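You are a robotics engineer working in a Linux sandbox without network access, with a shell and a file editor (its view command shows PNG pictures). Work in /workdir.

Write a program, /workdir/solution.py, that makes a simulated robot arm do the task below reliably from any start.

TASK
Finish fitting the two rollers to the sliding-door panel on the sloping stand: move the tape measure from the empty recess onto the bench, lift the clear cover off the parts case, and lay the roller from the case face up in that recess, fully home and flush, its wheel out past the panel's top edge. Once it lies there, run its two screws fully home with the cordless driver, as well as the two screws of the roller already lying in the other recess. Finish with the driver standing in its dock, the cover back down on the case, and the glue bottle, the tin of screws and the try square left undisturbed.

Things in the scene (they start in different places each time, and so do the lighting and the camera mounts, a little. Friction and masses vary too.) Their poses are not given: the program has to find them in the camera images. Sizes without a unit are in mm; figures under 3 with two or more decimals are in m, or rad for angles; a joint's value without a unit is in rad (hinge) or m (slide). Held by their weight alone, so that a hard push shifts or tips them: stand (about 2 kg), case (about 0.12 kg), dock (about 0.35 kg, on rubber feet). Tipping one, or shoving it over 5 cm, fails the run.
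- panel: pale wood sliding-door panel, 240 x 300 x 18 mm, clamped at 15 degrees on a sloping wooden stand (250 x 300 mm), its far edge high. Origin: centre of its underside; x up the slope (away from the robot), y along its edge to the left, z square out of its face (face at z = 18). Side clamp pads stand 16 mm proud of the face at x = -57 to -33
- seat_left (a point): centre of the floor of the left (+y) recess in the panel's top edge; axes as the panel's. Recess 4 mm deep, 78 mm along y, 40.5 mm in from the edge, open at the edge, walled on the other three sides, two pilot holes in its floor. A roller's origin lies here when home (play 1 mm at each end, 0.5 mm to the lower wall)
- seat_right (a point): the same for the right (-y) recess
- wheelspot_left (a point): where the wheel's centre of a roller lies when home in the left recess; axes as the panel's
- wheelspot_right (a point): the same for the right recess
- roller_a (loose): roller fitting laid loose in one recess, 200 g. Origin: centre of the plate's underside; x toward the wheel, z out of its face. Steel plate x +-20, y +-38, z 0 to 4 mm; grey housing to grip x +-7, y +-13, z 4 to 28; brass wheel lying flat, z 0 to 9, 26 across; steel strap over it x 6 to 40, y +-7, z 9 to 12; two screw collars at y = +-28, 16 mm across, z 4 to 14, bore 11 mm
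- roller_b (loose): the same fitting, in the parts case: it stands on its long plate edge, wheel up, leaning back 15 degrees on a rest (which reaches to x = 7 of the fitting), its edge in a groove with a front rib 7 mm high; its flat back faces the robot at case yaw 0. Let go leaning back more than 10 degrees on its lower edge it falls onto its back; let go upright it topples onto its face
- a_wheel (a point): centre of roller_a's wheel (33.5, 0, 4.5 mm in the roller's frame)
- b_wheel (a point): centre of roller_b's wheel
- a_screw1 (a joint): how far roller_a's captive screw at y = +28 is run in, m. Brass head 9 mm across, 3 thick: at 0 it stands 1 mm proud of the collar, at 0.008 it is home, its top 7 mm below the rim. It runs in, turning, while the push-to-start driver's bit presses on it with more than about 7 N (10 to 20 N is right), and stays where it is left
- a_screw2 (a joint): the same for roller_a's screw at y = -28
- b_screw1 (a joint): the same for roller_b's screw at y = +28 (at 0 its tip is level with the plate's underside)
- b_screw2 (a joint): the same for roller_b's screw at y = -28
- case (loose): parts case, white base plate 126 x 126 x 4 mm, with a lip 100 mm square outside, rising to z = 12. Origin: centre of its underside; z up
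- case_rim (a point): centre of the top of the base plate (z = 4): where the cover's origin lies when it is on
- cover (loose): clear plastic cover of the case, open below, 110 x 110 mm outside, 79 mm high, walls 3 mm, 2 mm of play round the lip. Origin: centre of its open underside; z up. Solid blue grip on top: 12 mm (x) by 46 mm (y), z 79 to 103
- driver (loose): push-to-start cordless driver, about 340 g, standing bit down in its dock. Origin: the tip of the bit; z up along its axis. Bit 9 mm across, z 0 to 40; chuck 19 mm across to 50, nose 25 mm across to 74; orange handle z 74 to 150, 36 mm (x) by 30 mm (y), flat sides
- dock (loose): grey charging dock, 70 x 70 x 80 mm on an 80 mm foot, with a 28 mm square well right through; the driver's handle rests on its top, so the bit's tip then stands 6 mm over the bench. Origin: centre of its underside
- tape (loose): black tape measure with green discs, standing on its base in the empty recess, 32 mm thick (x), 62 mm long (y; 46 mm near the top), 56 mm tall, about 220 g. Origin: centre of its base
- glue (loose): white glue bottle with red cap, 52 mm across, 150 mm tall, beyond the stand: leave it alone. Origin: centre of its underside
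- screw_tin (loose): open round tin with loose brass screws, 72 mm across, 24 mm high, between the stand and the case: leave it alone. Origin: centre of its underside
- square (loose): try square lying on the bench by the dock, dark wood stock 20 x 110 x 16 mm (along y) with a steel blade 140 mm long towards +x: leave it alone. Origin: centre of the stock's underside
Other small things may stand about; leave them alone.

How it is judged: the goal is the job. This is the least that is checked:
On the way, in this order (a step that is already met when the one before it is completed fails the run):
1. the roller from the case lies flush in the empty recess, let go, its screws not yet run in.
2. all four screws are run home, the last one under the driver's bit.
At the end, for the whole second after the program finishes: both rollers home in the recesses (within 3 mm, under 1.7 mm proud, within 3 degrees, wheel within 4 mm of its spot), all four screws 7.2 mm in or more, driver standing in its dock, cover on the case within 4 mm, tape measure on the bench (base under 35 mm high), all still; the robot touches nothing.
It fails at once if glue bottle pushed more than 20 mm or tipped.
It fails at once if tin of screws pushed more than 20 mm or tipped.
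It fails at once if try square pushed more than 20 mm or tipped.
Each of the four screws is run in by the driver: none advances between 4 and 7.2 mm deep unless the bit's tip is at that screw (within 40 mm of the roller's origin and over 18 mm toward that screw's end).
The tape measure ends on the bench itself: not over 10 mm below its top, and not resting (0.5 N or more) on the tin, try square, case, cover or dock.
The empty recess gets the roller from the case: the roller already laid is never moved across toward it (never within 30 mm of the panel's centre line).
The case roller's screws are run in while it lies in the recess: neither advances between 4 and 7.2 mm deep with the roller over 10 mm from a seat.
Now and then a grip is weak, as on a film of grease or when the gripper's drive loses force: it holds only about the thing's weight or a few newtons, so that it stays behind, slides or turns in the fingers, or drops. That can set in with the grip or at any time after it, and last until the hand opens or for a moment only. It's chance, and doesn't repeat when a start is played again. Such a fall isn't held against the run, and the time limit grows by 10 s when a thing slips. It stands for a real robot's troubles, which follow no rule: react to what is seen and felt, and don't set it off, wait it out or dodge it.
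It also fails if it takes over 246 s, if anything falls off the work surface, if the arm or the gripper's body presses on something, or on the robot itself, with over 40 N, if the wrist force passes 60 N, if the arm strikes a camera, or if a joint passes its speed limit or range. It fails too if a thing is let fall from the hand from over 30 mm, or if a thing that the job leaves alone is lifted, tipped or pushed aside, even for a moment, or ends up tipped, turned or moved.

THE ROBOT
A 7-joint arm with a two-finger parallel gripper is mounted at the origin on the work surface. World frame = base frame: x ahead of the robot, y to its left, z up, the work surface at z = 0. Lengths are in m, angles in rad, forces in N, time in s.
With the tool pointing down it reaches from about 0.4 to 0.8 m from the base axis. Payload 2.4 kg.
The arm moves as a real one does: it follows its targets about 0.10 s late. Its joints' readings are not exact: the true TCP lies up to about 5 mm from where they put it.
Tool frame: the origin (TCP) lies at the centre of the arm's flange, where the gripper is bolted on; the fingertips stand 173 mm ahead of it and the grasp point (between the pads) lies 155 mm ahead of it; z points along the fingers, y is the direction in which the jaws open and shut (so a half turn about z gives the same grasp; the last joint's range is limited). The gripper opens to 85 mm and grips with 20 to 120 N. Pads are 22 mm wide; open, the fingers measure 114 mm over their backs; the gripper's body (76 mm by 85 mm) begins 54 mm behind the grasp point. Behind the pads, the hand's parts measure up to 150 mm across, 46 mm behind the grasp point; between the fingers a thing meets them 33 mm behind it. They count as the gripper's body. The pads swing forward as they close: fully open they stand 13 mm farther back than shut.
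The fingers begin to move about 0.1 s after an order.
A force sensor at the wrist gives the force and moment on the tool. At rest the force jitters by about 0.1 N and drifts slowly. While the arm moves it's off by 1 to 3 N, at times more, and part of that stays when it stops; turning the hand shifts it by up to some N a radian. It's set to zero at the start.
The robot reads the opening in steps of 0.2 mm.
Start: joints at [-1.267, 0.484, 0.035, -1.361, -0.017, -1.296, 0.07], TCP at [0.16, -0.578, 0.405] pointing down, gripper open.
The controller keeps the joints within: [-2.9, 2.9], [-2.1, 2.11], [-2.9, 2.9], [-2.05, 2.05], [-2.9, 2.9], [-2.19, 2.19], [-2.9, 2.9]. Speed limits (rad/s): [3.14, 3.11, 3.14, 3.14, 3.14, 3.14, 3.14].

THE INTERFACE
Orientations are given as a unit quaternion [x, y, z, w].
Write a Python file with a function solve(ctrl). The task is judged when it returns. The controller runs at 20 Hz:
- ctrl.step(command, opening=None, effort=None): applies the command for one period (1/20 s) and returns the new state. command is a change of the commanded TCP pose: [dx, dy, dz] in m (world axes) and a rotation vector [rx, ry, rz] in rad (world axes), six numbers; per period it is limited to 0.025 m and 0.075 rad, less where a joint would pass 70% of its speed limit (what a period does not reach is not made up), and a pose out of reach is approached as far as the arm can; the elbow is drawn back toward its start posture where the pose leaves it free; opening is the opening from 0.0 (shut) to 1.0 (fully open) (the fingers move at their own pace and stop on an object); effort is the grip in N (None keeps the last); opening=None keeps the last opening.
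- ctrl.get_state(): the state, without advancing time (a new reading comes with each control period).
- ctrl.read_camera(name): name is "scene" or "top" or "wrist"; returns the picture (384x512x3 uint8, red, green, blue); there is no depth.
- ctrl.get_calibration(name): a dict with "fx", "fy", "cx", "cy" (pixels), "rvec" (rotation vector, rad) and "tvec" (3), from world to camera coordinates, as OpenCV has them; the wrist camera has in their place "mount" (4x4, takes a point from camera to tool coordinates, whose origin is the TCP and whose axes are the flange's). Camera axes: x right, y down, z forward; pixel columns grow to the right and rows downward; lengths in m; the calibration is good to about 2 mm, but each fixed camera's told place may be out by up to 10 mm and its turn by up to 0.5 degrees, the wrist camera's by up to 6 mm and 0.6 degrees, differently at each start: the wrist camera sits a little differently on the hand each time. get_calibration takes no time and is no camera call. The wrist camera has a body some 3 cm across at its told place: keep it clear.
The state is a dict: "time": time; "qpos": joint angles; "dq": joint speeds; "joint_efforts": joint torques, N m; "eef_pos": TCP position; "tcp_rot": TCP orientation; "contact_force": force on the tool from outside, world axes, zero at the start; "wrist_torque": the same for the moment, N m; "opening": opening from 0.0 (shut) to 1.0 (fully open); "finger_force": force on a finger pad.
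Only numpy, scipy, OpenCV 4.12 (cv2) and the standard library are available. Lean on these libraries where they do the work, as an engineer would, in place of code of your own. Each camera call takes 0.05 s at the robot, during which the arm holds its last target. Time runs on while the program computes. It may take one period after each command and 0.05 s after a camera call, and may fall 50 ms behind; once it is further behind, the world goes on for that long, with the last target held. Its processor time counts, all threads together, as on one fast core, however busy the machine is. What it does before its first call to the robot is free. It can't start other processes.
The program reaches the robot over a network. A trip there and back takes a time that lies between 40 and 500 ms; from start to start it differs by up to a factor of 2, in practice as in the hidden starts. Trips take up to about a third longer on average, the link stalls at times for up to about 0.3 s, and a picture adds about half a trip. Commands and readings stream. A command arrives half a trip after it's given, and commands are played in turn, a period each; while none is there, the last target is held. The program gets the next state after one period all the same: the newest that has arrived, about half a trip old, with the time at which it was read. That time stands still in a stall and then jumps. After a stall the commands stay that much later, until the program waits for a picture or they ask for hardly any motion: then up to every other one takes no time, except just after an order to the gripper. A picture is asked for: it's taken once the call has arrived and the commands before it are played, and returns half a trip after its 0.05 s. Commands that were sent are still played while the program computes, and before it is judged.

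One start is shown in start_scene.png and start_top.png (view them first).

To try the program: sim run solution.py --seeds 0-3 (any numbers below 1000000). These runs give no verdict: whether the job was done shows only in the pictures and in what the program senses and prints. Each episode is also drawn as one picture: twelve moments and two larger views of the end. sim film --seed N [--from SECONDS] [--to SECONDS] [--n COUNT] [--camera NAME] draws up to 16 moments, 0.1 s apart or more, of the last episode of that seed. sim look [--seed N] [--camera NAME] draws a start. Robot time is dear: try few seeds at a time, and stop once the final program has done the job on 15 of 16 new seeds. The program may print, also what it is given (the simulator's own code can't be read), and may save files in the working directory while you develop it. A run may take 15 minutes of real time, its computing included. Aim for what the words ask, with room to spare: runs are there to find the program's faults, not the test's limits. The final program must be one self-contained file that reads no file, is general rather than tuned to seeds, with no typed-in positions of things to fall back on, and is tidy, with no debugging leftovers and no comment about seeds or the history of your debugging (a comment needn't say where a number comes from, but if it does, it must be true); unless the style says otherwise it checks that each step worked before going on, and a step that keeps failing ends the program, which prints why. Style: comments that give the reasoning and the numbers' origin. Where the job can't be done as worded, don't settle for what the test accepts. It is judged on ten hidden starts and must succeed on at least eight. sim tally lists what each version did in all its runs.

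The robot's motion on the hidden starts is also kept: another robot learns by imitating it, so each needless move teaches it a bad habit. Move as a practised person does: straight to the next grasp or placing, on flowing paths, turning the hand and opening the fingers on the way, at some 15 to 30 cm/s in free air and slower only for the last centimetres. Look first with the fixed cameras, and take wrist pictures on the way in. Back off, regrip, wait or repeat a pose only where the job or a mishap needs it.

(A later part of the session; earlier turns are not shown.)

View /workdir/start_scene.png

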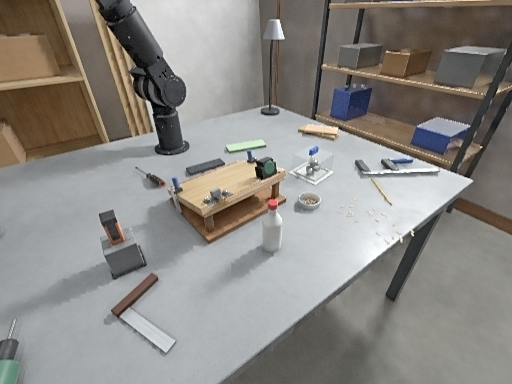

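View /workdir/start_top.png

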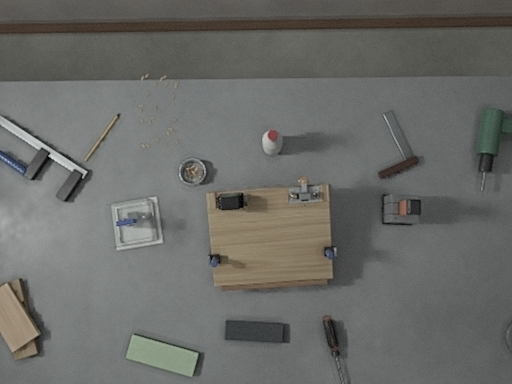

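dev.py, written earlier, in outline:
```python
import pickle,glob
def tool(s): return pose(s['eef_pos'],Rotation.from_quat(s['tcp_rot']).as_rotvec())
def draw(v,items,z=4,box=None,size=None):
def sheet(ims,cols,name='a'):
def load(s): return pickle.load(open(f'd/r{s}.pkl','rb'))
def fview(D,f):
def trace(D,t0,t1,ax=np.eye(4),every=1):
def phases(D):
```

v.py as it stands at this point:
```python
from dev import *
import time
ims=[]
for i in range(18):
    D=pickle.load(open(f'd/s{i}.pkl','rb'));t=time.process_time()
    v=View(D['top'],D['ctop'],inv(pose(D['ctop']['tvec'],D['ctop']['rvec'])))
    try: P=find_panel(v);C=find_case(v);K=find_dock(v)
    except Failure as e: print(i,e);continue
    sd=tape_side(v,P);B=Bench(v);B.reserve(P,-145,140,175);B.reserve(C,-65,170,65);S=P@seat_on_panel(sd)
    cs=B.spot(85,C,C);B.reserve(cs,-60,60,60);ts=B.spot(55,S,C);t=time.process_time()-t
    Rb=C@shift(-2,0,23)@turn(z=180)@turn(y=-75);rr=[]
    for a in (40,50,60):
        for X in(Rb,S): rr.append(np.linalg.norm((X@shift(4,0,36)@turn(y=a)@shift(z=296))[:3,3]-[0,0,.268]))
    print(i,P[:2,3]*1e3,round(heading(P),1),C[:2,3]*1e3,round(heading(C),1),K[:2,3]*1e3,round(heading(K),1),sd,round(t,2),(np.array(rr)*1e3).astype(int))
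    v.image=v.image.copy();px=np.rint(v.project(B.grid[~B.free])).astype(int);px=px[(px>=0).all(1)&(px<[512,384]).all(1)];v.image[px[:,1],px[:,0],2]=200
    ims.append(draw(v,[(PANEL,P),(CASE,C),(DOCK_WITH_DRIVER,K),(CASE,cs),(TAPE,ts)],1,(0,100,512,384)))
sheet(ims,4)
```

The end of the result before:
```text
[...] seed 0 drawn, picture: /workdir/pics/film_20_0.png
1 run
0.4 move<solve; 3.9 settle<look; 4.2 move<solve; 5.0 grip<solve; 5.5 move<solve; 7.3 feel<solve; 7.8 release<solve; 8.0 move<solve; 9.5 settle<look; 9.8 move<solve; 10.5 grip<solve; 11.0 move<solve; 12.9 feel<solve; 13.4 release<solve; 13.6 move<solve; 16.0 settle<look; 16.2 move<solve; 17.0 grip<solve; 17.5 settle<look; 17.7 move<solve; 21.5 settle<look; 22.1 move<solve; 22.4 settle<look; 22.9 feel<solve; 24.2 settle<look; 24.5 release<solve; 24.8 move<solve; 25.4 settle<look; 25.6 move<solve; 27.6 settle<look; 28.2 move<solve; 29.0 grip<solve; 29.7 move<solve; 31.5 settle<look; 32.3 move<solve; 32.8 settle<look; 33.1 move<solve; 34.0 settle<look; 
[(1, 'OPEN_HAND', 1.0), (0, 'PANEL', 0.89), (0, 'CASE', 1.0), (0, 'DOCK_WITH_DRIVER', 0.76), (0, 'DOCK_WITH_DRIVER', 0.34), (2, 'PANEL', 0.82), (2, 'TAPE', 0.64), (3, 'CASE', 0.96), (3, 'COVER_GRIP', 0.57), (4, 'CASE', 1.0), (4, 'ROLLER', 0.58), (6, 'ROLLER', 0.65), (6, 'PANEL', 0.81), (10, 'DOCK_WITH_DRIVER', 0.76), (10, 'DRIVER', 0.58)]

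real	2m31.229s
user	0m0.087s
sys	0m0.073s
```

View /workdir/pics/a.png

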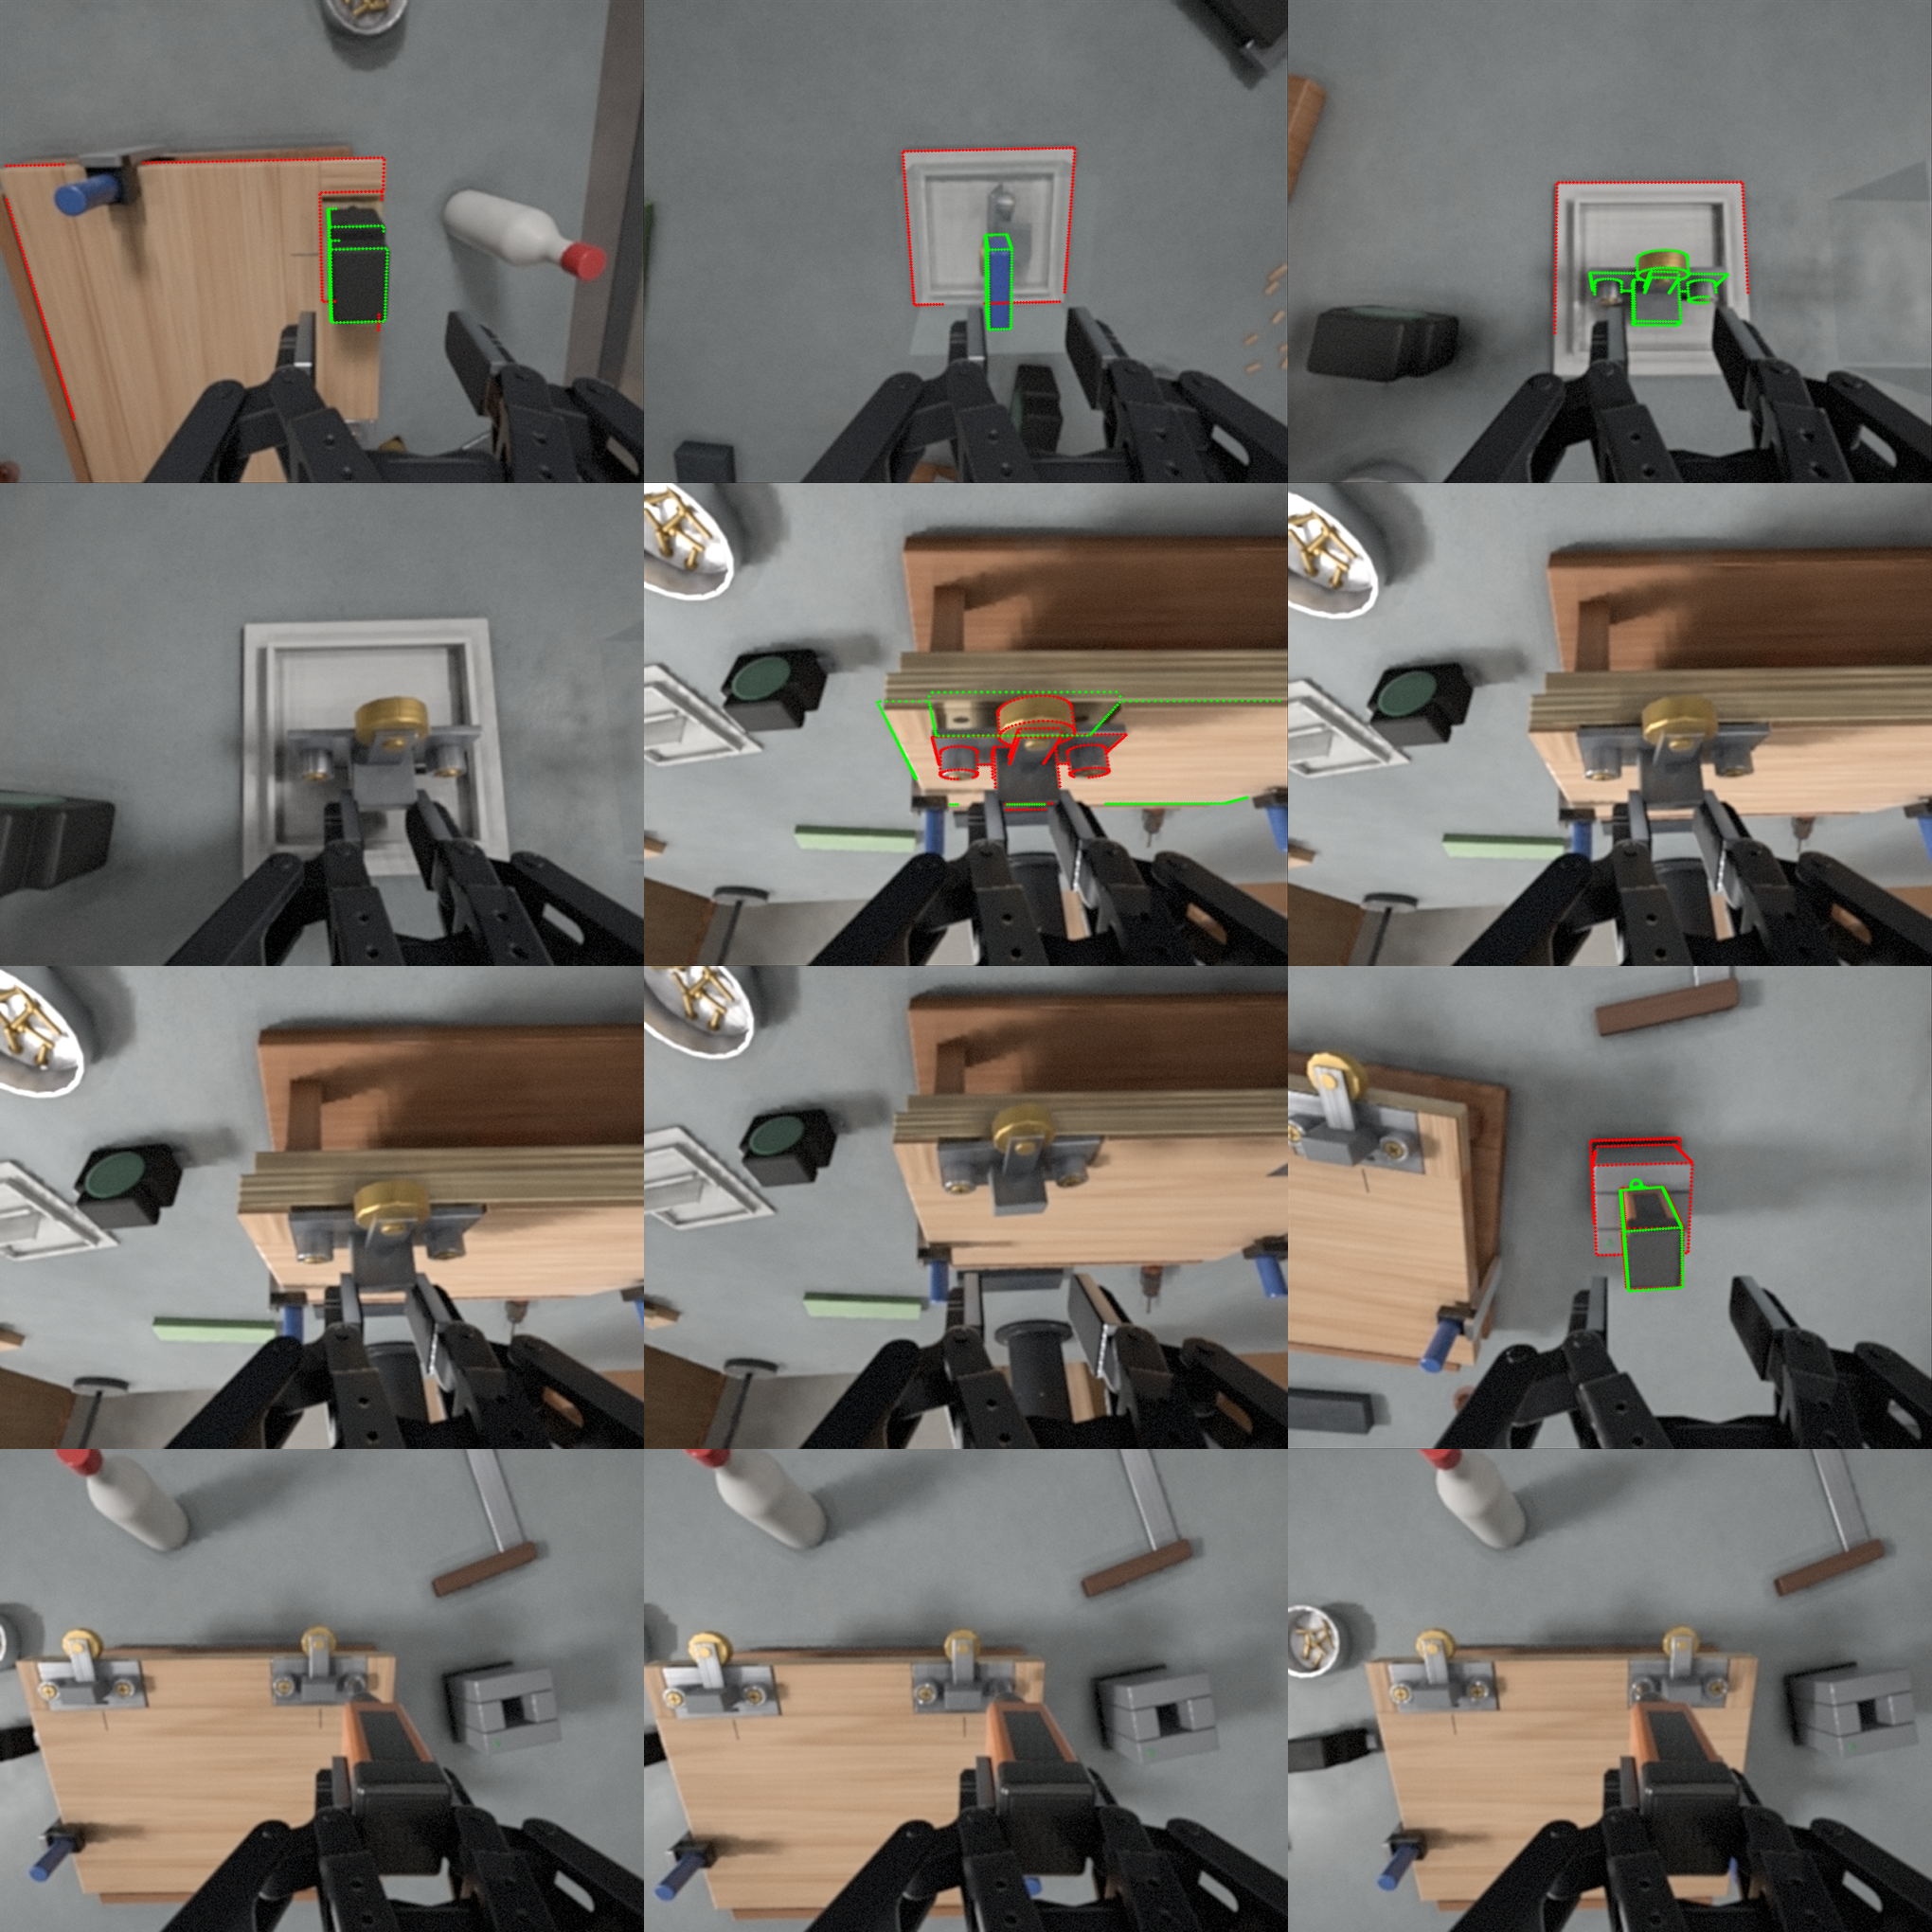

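```bash
cd /workdir; export OPENBLAS_NUM_THREADS=1; cat > v.py <<'E'
from dev import *
D=load(0);P=D['F'][12]['T']
trace(D,7.0,8.1);print();trace(D,16.9,18.0,every=2);print();trace(D,22.2,24.9,P);print();trace(D,28.9,30.2,every=2);trace(D,31.2,32.3,every=2)
M=inv(tool(D['I'][2][2]))@D['F'][5]['cam'];ims=[]
def V(i): n,im,s=D['I'][i];return View(im,D['cal'][n],tool(s)@M,[(hand_bulk(s['opening']*85),tool(s))]),tool(s)@FLANGE_TO_HAND
for i in (6,8): ims.append(draw(V(i)[0],[],box=(170,140,430,290),size=900))
for i in (11,13):
    v,H=V(i);d=H@inv(DRIVER_GRASP);T,q=v.locate(DRIVER,[d],2,(3,2,3,.5,1,.5),axes=d);print(offset(d,T),q)
    ims.append(draw(v,[],box=(200,130,400,260),size=900));ims.append(draw(v,[(DRIVER,T)],box=(220,170,420,300),size=900))
    v.blockers.append((DRIVER,T))
    p,q=v.locate(PANEL,[P],6,ON_BENCH);print(offset(P,p),q)
    for sd in(1,-1): r,q=v.locate(ROLLER,[p@seat_on_panel(sd)],4,(3,3,3,1,1,2),axes=p);print(offset(p@seat_on_panel(sd),r),q)
sheet(ims,2)
E
python3 v.py
```

View /workdir/pics/a.png

```text
7.03 move<solve cmd [ -0.6  -0.7 -30.8] pos [0. 0. 0.] F [-1.1 -4.3 -2.4] g 31.2 50
7.08 move<solve cmd [ -0.6  -0.7 -38.1] pos [ -0.01  -0.14 -11.56] F [-1.3 -3.7 -2.1] g 31.2 50
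7.12 move<solve cmd [ -0.6  -0.7 -44. ] pos [ -0.02  -0.2  -21.7 ] F [-1.8 -3.1 -1.9] g 31.2 50
7.18 move<solve cmd [ -0.6  -0.7 -48.2] pos [ -0.02  -0.22 -31.6 ] F [-1.8 -3.  -2.3] g 31.2 50
7.22 move<solve cmd [ -0.6  -0.7 -51. ] pos [ -0.01  -0.24 -37.42] F [-1.1 -3.2 -3. ] g 31.2 50
7.28 move<solve cmd [ -0.6  -0.7 -53.3] pos [ -0.05  -0.32 -43.09] F [-1.4 -3.8 -3.5] g 31.2 50
7.33 feel<solve cmd [ -0.6  -0.7 -53.9] pos [ -0.12  -0.46 -47.28] F [-0.7 -3.3 -2.8] g 31.2 50
7.38 feel<solve cmd [ -0.6  -0.7 -54.5] pos [ -0.1   -0.62 -50.61] F [-1.2 -3.6 -2.6] g 31.2 50
7.42 feel<solve cmd [ -0.6  -0.7 -55.1] pos [ -0.13  -0.7  -52.05] F [-1.6 -3.4 -2.6] g 31.2 50
7.48 feel<solve cmd [ -0.6  -0.7 -55.7] pos [ -0.25  -0.7  -53.15] F [-1.1 -3.4 -2.5] g 31.2 50
7.53 feel<solve cmd [ -0.6  -0.7 -56.3] pos [ -0.34  -0.7  -53.67] F [-1.  -3.4 -2.3] g 31.2 50
7.58 feel<solve cmd [ -0.6  -0.7 -56.9] pos [ -0.49  -0.73 -54.4 ] F [-0.8 -3.5 -2.4] g 31.2 50
7.62 feel<solve cmd [ -0.6  -0.7 -57.5] pos [ -0.61  -0.76 -55.01] F [-1.3 -3.4 -2.7] g 31.2 50
7.67 feel<solve cmd [ -0.6  -0.7 -58.1] pos [ -0.77  -0.81 -55.84] F [-1.5 -3.5 -2.3] g 31.2 50
7.72 feel<solve cmd [ -0.6  -0.7 -58.7] pos [ -0.84  -0.84 -56.33] F [-4.1 -3.3 12.8] g 31.2 51
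7.78 feel<solve cmd [ -0.6  -0.7 -56.3] pos [ -0.8   -0.79 -56.32] F [-6.4 -4.5 12.7] g 31.2 51
7.83 release<solv cmd [ -0.6  -0.7 -56.3] pos [ -0.82  -0.78 -56.33] F [-6.4 -4.2 13.9] g 31.2 52
7.88 release<solv cmd [ -0.6  -0.7 -56.3] pos [ -0.84  -0.8  -56.28] F [-3.7 -4.1  4.6] g 31.2 51
7.93 release<solv cmd [ -0.6  -0.7 -56.3] pos [ -0.91  -0.84 -56.22] F [-0.8 -3.2 -1.9] g 31.8 13
7.98 release<solv cmd [ -0.6  -0.7 -56.3] pos [ -0.87  -0.82 -56.1 ] F [-1.4 -3.6 -0. ] g 38.2 0
8.03 move<solve cmd [ -0.6  -0.7 -55.8] pos [ -0.75  -0.78 -56.03] F [-1.3 -3.7  0.1] g 45.6 0
8.07 move<solve cmd [ -0.6  -0.7 -54.7] pos [ -0.66  -0.76 -56.02] F [-1.  -3.3 -0. ] g 47.9 0

16.96 move<solve cmd [-0.   0.2 -5.6] pos [0. 0. 0.] F [ 1.  -3.1 -1.4] g 38.0 0
17.06 grip<solve cmd [-0.   0.2 -5.6] pos [ 0.11  0.07 -4.91] F [ 1.4 -2.9 -0.6] g 38.0 0
17.15 grip<solve cmd [-0.   0.2 -5.6] pos [-0.03  0.16 -5.62] F [ 1.1 -2.5 -0.4] g 38.0 0
17.25 grip<solve cmd [-0.   0.2 -5.6] pos [-0.36  0.18 -5.8 ] F [ 0.9 -2.5 -0.6] g 27.1 0
17.35 grip<solve cmd [-0.   0.2 -5.6] pos [-0.23  0.13 -5.47] F [ 0.9 -2.8 -0.2] g 22.3 88
17.46 settle<look cmd [-0.   0.2 -5.6] pos [-0.23  0.22 -5.23] F [ 0.7 -2.8 -1.1] g 22.1 88
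17.74 move<solve cmd [-0.4  0.2 -4.2] pos [-0.04  0.26 -5.32] F [ 0.7 -3.   0.1] g 22.1 88
17.84 move<solve cmd [-1.9  0.   1.7] pos [-0.12  0.16 -5.29] F [ 2.3 -2.3  0.8] g 22.1 89
17.95 move<solve cmd [-5.4 -0.3 13.5] pos [-0.97  0.01 -2.08] F [ 1.3 -1.3 -3.2] g 22.1 88

22.21 move<solve cmd [ 0.6  0.3 -4.4] pos [0. 0. 0.] F [-1.9 -1.1 -0.8] g 22.1 88
22.27 move<solve cmd [ 0.9  0.3 -6. ] pos [ 0.3   0.18 -0.7 ] F [-1.7 -0.8  0.3] g 22.1 88
22.31 move<solve cmd [ 1.   0.3 -6.8] pos [ 0.46  0.29 -1.66] F [-1.6 -0.6 -0.1] g 22.1 88
22.36 move<solve cmd [ 1.1  0.3 -7.1] pos [ 0.51  0.33 -3.47] F [-2.2 -0.3 -0.5] g 22.1 88
22.42 settle<look cmd [ 1.1  0.3 -7.1] pos [ 0.54  0.29 -5.59] F [-2.3 -0.9 -0.9] g 22.1 88
22.46 settle<look cmd [ 1.1  0.3 -7.1] pos [ 0.59  0.25 -6.6 ] F [-2.2 -0.6 -0.9] g 22.1 88
22.52 settle<look cmd [ 1.1  0.3 -7.1] pos [ 0.8   0.2  -7.13] F [-1.9 -0.5 -0.2] g 22.1 88
22.56 settle<look cmd [ 1.1  0.3 -7.1] pos [ 0.92  0.19 -7.42] F [-2.  -1.1 -0.6] g 22.1 88
22.62 settle<look cmd [ 1.1  0.3 -7.1] pos [ 1.12  0.22 -7.74] F [-2.2 -1.1 -0.4] g 22.1 88
22.66 settle<look cmd [ 1.1  0.3 -7.1] pos [ 1.19  0.25 -7.86] F [-1.9 -1.  -0.5] g 22.1 88
22.71 settle<look cmd [ 1.1  0.3 -7.1] pos [ 1.16  0.27 -7.89] F [-1.7 -0.9 -0.6] g 22.1 88
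22.88 feel<solve cmd [ 1.1  0.3 -7.5] pos [ 1.04  0.35 -7.44] F [-1.9 -0.5 -0.5] g 22.1 88
22.93 feel<solve cmd [ 1.1  0.3 -7.9] pos [ 1.08  0.3  -7.28] F [-2.1 -0.5 -0.3] g 22.1 88
22.98 feel<solve cmd [ 1.1  0.3 -8.3] pos [ 1.12  0.2  -7.33] F [-2.2 -0.9 -0.5] g 22.1 88
23.03 feel<solve cmd [ 1.1  0.3 -8.7] pos [ 1.12  0.18 -7.68] F [-2.1 -1.  -0.3] g 22.1 88
23.07 feel<solve cmd [ 1.1  0.3 -9.1] pos [ 1.08  0.26 -8.04] F [-2.  -1.2 -0.1] g 22.1 88
23.12 feel<solve cmd [ 1.1  0.3 -9.5] pos [ 1.03  0.36 -8.5 ] F [-2.  -0.9 -0.1] g 22.1 88
23.18 feel<solve cmd [ 1.1  0.3 -9.9] pos [ 0.98  0.36 -8.89] F [-2.2 -1.1  1. ] g 22.1 89
23.23 feel<solve cmd [  1.1   0.3 -10.3] pos [ 0.97  0.31 -9.1 ] F [-2.1 -1.   2.2] g 22.1 89
23.27 feel<solve cmd [  1.1   0.3 -10.7] pos [ 0.99  0.27 -9.26] F [-2.3 -1.   3. ] g 22.1 89
23.33 feel<solve cmd [ 1.1  0.3 -9.1] pos [ 1.    0.22 -9.47] F [-2.3 -1.1  4.7] g 22.1 89
23.38 feel<solve cmd [ 0.8  0.3 -9.1] pos [ 0.99  0.19 -9.61] F [-2.2 -1.3  5.1] g 22.1 89
23.43 feel<solve cmd [ 0.5  0.3 -9.1] pos [ 0.99  0.21 -9.41] F [-2.3 -1.1  3.7] g 22.1 89
23.48 feel<solve cmd [ 0.2  0.3 -9.1] pos [ 0.89  0.23 -9.15] F [-2.1 -1.1  2.6] g 22.1 89
23.52 feel<solve cmd [-0.1  0.3 -9.1] pos [ 0.72  0.24 -9.05] F [-1.8 -0.9  2.2] g 22.1 89
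23.57 feel<solve cmd [-0.4  0.3 -9.1] pos [ 0.46  0.25 -9.02] F [-1.  -1.   2.2] g 22.1 89
23.63 feel<solve cmd [-0.7  0.3 -9.1] pos [ 0.1   0.26 -9.01] F [-1.1 -1.   1.9] g 22.1 89
23.68 feel<solve cmd [-1.   0.3 -9.1] pos [-0.23  0.28 -9.03] F [-1.7 -1.   2.4] g 22.1 89
23.73 feel<solve cmd [-1.3  0.3 -9.1] pos [-0.56  0.3  -9.06] F [-1.3 -1.1  2.3] g 22.1 89
23.78 feel<solve cmd [-1.6  0.3 -9.1] pos [-0.88  0.31 -9.08] F [-0.8 -0.8  2.3] g 22.1 89
23.83 feel<solve cmd [-1.9  0.3 -9.1] pos [-1.19  0.31 -9.09] F [-0.9 -1.   2.1] g 22.1 89
23.88 feel<solve cmd [-2.2  0.3 -9.1] pos [-1.44  0.31 -9.09] F [-1.  -1.   2.5] g 22.1 89
23.93 feel<solve cmd [-2.5  0.3 -9.1] pos [-1.8   0.31 -9.1 ] F [-1.  -1.   1.8] g 22.1 89
23.98 feel<solve cmd [-2.8  0.3 -9.1] pos [-2.05  0.31 -9.1 ] F [-1.1 -1.1  1.9] g 22.1 89
24.03 feel<solve cmd [-3.1  0.3 -9.1] pos [-2.41  0.3  -9.11] F [-1.4 -1.   1.9] g 22.1 89
24.07 feel<solve cmd [-3.4  0.3 -9.1] pos [-2.66  0.3  -9.11] F [-1.3 -0.6  1.5] g 22.1 89
24.13 feel<solve cmd [-3.7  0.3 -9.1] pos [-3.01  0.3  -9.11] F [-1.1 -0.8  2. ] g 22.1 89
24.18 feel<solve cmd [-4.   0.3 -9.1] pos [-3.27  0.29 -9.11] F [-1.1 -0.9  2. ] g 22.1 89
24.23 settle<look cmd [-4.   0.3 -9.1] pos [-3.57  0.29 -9.12] F [-0.8 -0.9  2.2] g 22.1 89
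24.27 settle<look cmd [-4.   0.3 -9.1] pos [-3.86  0.29 -9.11] F [-1.  -1.   1.9] g 22.1 89
24.32 settle<look cmd [-4.   0.3 -9.1] pos [-4.05  0.29 -9.1 ] F [-1.1 -1.   2. ] g 22.1 89
24.38 settle<look cmd [-4.   0.3 -9.1] pos [-4.1   0.3  -9.08] F [-1.3 -1.   1.7] g 22.1 89
24.54 release<solv cmd [-4.   0.3 -9.1] pos [-4.08  0.27 -9.12] F [-1.3 -1.1  2. ] g 22.1 89
24.59 release<solv cmd [-4.   0.3 -9.1] pos [-4.07  0.25 -9.12] F [-1.2 -0.9  2.3] g 22.1 89
24.64 release<solv cmd [-4.   0.3 -9.1] pos [-4.08  0.25 -9.13] F [-1.4 -0.7  2.1] g 22.1 89
24.69 release<solv cmd [-4.   0.3 -9.1] pos [-4.1   0.29 -9.21] F [-1.3 -0.7  1.6] g 28.1 0
24.75 move<solve cmd [-3.9  0.3 -8.7] pos [-4.1   0.29 -9.27] F [-1.4 -1.   1.6] g 36.6 0
24.79 move<solve cmd [-3.7  0.3 -7.7] pos [-4.09  0.31 -9.24] F [-1.5 -1.1  1.5] g 38.0 0
24.85 move<solve cmd [-3.2  0.3 -5.8] pos [-4.    0.32 -9.03] F [-1.4 -1.   1.2] g 38.0 0
24.90 move<solve cmd [-2.3  0.3 -2.7] pos [-3.81  0.34 -8.54] F [-1.3 -0.8  1.2] g 38.0 0

28.98 move<solve cmd [ -0.7  -0.4 -29.4] pos [0. 0. 0.] F [-1.3 -0.6 -0.3] g 52.1 0
29.08 grip<solve cmd [ -0.7  -0.4 -29.4] pos [ -0.26   0.34 -15.72] F [-2.1 -0.7 -0. ] g 52.1 0
29.18 grip<solve cmd [ -0.7  -0.4 -29.4] pos [ -0.57  -0.31 -25.17] F [-2.1 -1.7 -0.5] g 52.1 0
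29.28 grip<solve cmd [ -0.7  -0.4 -29.4] pos [ -0.92  -0.98 -28.79] F [-2.7 -1.5 -0.3] g 52.1 0
29.39 grip<solve cmd [ -0.7  -0.4 -29.4] pos [ -0.83  -1.01 -29.06] F [-2.3 -1.  -0.2] g 48.5 0
29.49 grip<solve cmd [ -0.7  -0.4 -29.4] pos [ -0.71  -0.76 -29.02] F [-3.3  2.2  2.5] g 33.8 1
29.58 grip<solve cmd [ -0.7  -0.4 -29.4] pos [ -0.62  -0.67 -28.81] F [-2.4 -0.4  8. ] g 29.0 98
29.68 move<solve cmd [ -0.7  -0.4 -28.7] pos [ -0.61  -0.62 -28.8 ] F [-2.1 -0.9  7.1] g 29.0 98
29.79 move<solve cmd [ -0.7  -0.4 -25.2] pos [ -0.6  -0.6 -28.8] F [-2.2 -0.7  6.8] g 29.0 98
29.88 move<solve cmd [ -0.7  -0.4 -16.9] pos [ -0.6   -0.58 -28.79] F [-1.9 -0.9  6.6] g 29.0 98
29.99 move<solve cmd [-0.7 -0.4 -2.6] pos [ -0.6   -0.57 -28.79] F [-1.8 -0.8  6.1] g 29.0 98
30.08 move<solve cmd [-0.7 -0.4 17.6] pos [ -0.85  -0.42 -28.63] F [-1.7 -1.3 -3.6] g 28.8 98
30.15 move<solve cmd [-0.7 -0.4 42.9] pos [ -1.53  -0.1  -27.06] F [-1.9 -1.1 -4.5] g 28.8 98
30.15 move<solve cmd [-0.7 -0.2 70.2] pos [ -1.53  -0.1  -27.06] F [-1.9 -1.1 -4.5] g 28.8 98
31.28 move<solve cmd [ -6.4  42.6 -32.8] pos [0. 0. 0.] F [-2.5  2.  -4.6] g 28.8 98
31.38 move<solve cmd [ -6.4  42.7 -38.5] pos [-3.38 22.28 -6.08] F [-2.3 -0.1 -4. ] g 28.8 98
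31.48 move<solve cmd [ -6.4  42.7 -39.9] pos [ -5.56  37.04 -14.31] F [-3.1  0.1 -2. ] g 28.8 98
31.58 settle<look cmd [ -6.4  42.7 -39.9] pos [ -6.49  43.06 -24.08] F [-2.6 -0.  -3.8] g 28.8 98
31.69 settle<look cmd [ -6.4  42.7 -39.9] pos [ -6.68  43.26 -33.21] F [-2.5 -0.  -3.9] g 28.8 98
31.78 settle<look cmd [ -6.4  42.7 -39.9] pos [ -6.62  42.42 -37.97] F [-1.5 -0.4 -4.2] g 28.8 98
31.88 settle<look cmd [ -6.4  42.7 -39.9] pos [ -6.45  42.06 -39.26] F [-1.8 -0.6 -3.7] g 28.8 98
(array([-0.11, -2.12, -2.15]), array([-0.22, -0.6 , -0.08])) 0.7096774193548387
(array([-6.6 , -2.92,  1.42]), array([0.06, 0.  , 0.35])) 0.7009646302250804
(array([-0.79,  2.63,  0.58]), array([ 2.  , -0.44, -0.23])) 0.6492248062015504
(array([-0.67,  0.25, -0.23]), array([-0.54, -0.43,  0.12])) 0.6887550200803213
(array([0.69, 0.79, 1.25]), array([ 0.09, -0.05,  0.07])) 0.5860215053763441
(array([-5.96, -2.13,  1.43]), array([ 0.03, -0.05,  0.37])) 0.7816455696202531
(array([-0.53,  1.93,  1.82]), array([ 1.75, -0.19, -0.14])) 0.68
(array([-0.91, -0.23, -1.19]), array([-0.76, -0.18,  0.28])) 0.589098532494759
```

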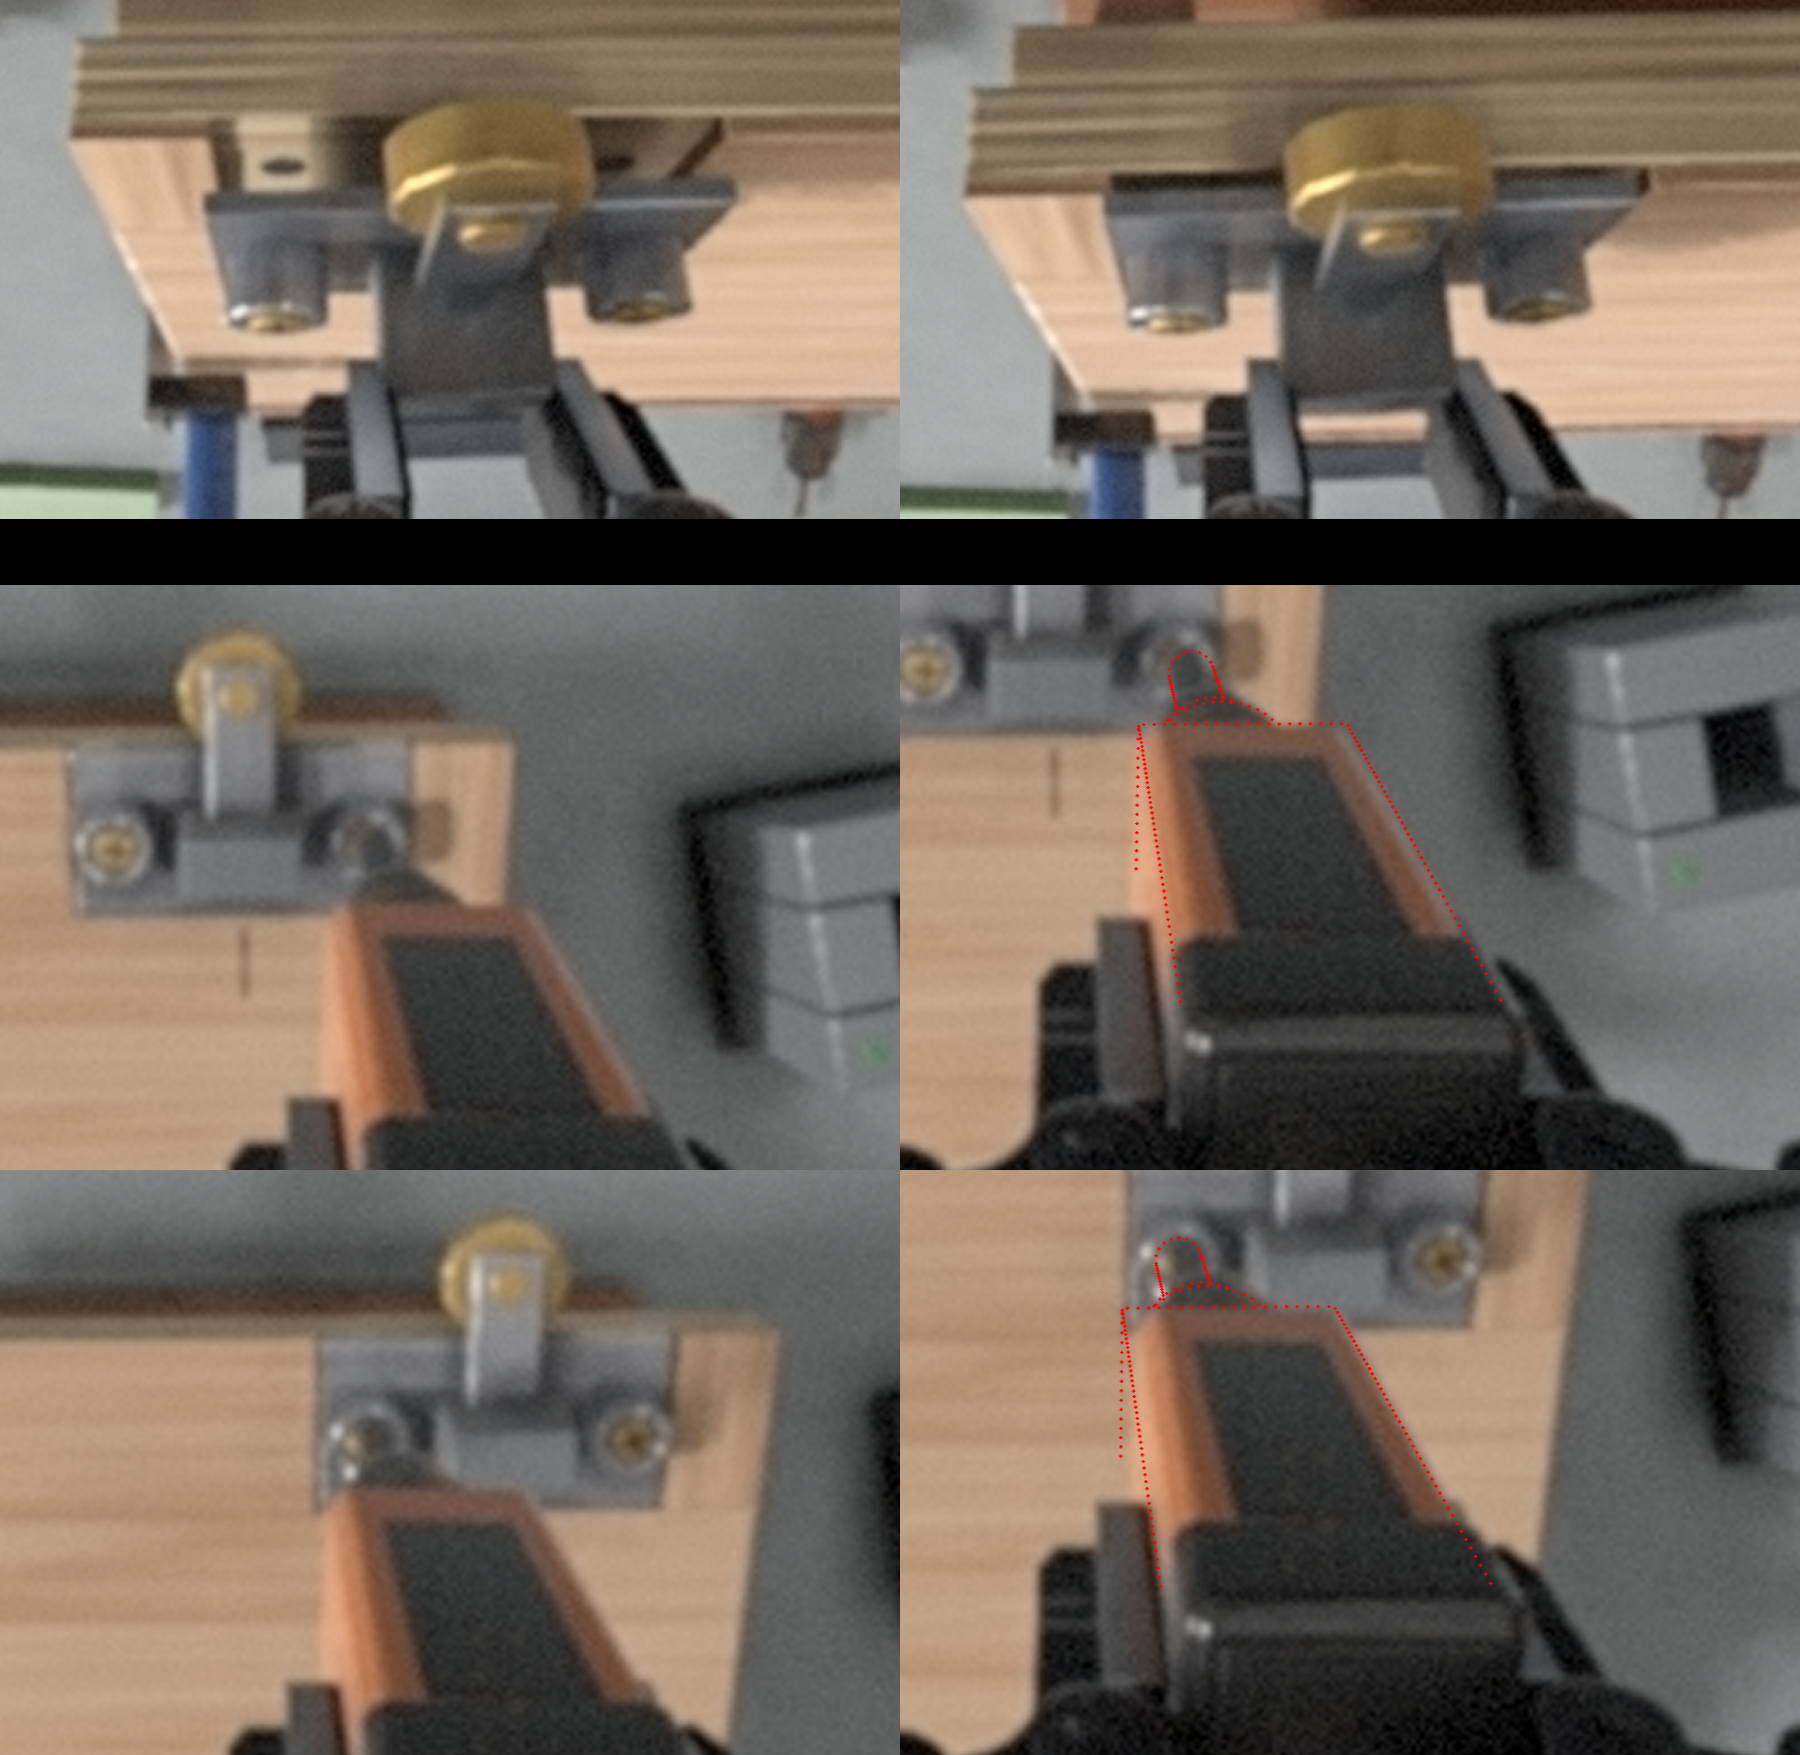

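```bash
cd /workdir; export OPENBLAS_NUM_THREADS=1; cat >> dev.py <<'E'
def wview(D,i):
    f=[f for f in D['F'] if f['shape']=='OPEN_HAND'][0];M=shift(z=HAND_Z)@inv(f['T'])@D['cal']['wrist']['mount']
    n,im,s=D['I'][i];return View(im,D['cal'][n],tool(s)@M,[(hand_bulk(s['opening']*85),tool(s))]),tool(s)@FLANGE_TO_HAND
E
cat > v.py <<'E'
from dev import *
D=load(0);P=D['F'][5]['T'];ims=[]
v,H=wview(D,6);rb=D['F'][11]['T'];S=P@seat_on_panel(1)
def SE(s): return Shape(lines=chain((20,-39,4),(-20.5,-39,4),(-20.5,39,4),(20,39,4),(20,39,0))+[((20,-39,0),(20,-39,4)),((20,s*60,0),(20,-s*100,0)),((20,-s*39,4),(20,-s*100,4))]+chain((20,s*39,4),(20,s*60,4),(-80,s*60,4))+chain((20,s*60,4),(20,s*60,-14),(20,s*50,-14)),cylinders=[(0,28,2.5,-5,0),(0,-28,2.5,-5,0)],hidden=[(-100,20,-60,60,-14,0)],pitch=1)
ims.append(draw(v,[(ROLLER,rb)],box=(170,130,430,280),size=1000))
v.blockers.append((ROLLER,rb))
ims.append(draw(v,[(PANEL,D['F'][12]['T'])],box=(170,130,430,280),size=1000))
print(offset(D['F'][12]['T']@seat_on_panel(1),rb))
for dx in(-8,-4,0,4):
    T,q=v.locate(SE(1),[S@shift(dx,0,dx*.4)],6,(5,5,5,.3,.3,.5),axes=S);print(offset(S,T),q,offset(T,rb))
    if dx==-4: ims.append(draw(v,[(SE(1),T)],box=(170,130,430,280),size=1000))
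v,H=wview(D,2);ims.append(draw(v,[(PANEL,P)],box=(0,100,400,330),size=1000))
sheet(ims,2)
E
python3 v.py
```

View /workdir/pics/a.png

```text
(array([ 0.29, -0.8 , 15.11]), array([0.34, 0.2 , 0.69]))
(array([-9.24, -0.75, -0.69]), array([-0.24, -0.1 ,  0.13])) 0.5879518072289157 (array([11.41,  0.27, 16.32]), array([0.47, 0.45, 0.25]))
(array([-9.18, -0.75, -0.68]), array([-0.24, -0.11,  0.13])) 0.5927710843373494 (array([11.36,  0.27, 16.3 ]), array([0.48, 0.45, 0.25]))
(array([-3.79, -1.54,  1.9 ]), array([-0.42, -0.19,  0.55])) 0.6238095238095238 (array([ 5.99,  0.99, 13.73]), array([ 0.66,  0.53, -0.16]))
(array([-0.59, -1.25,  2.76]), array([ 0.54,  0.16, -0.45])) 0.7798594847775175 (array([ 2.7 ,  1.  , 12.88]), array([-0.31,  0.2 ,  0.84]))
```

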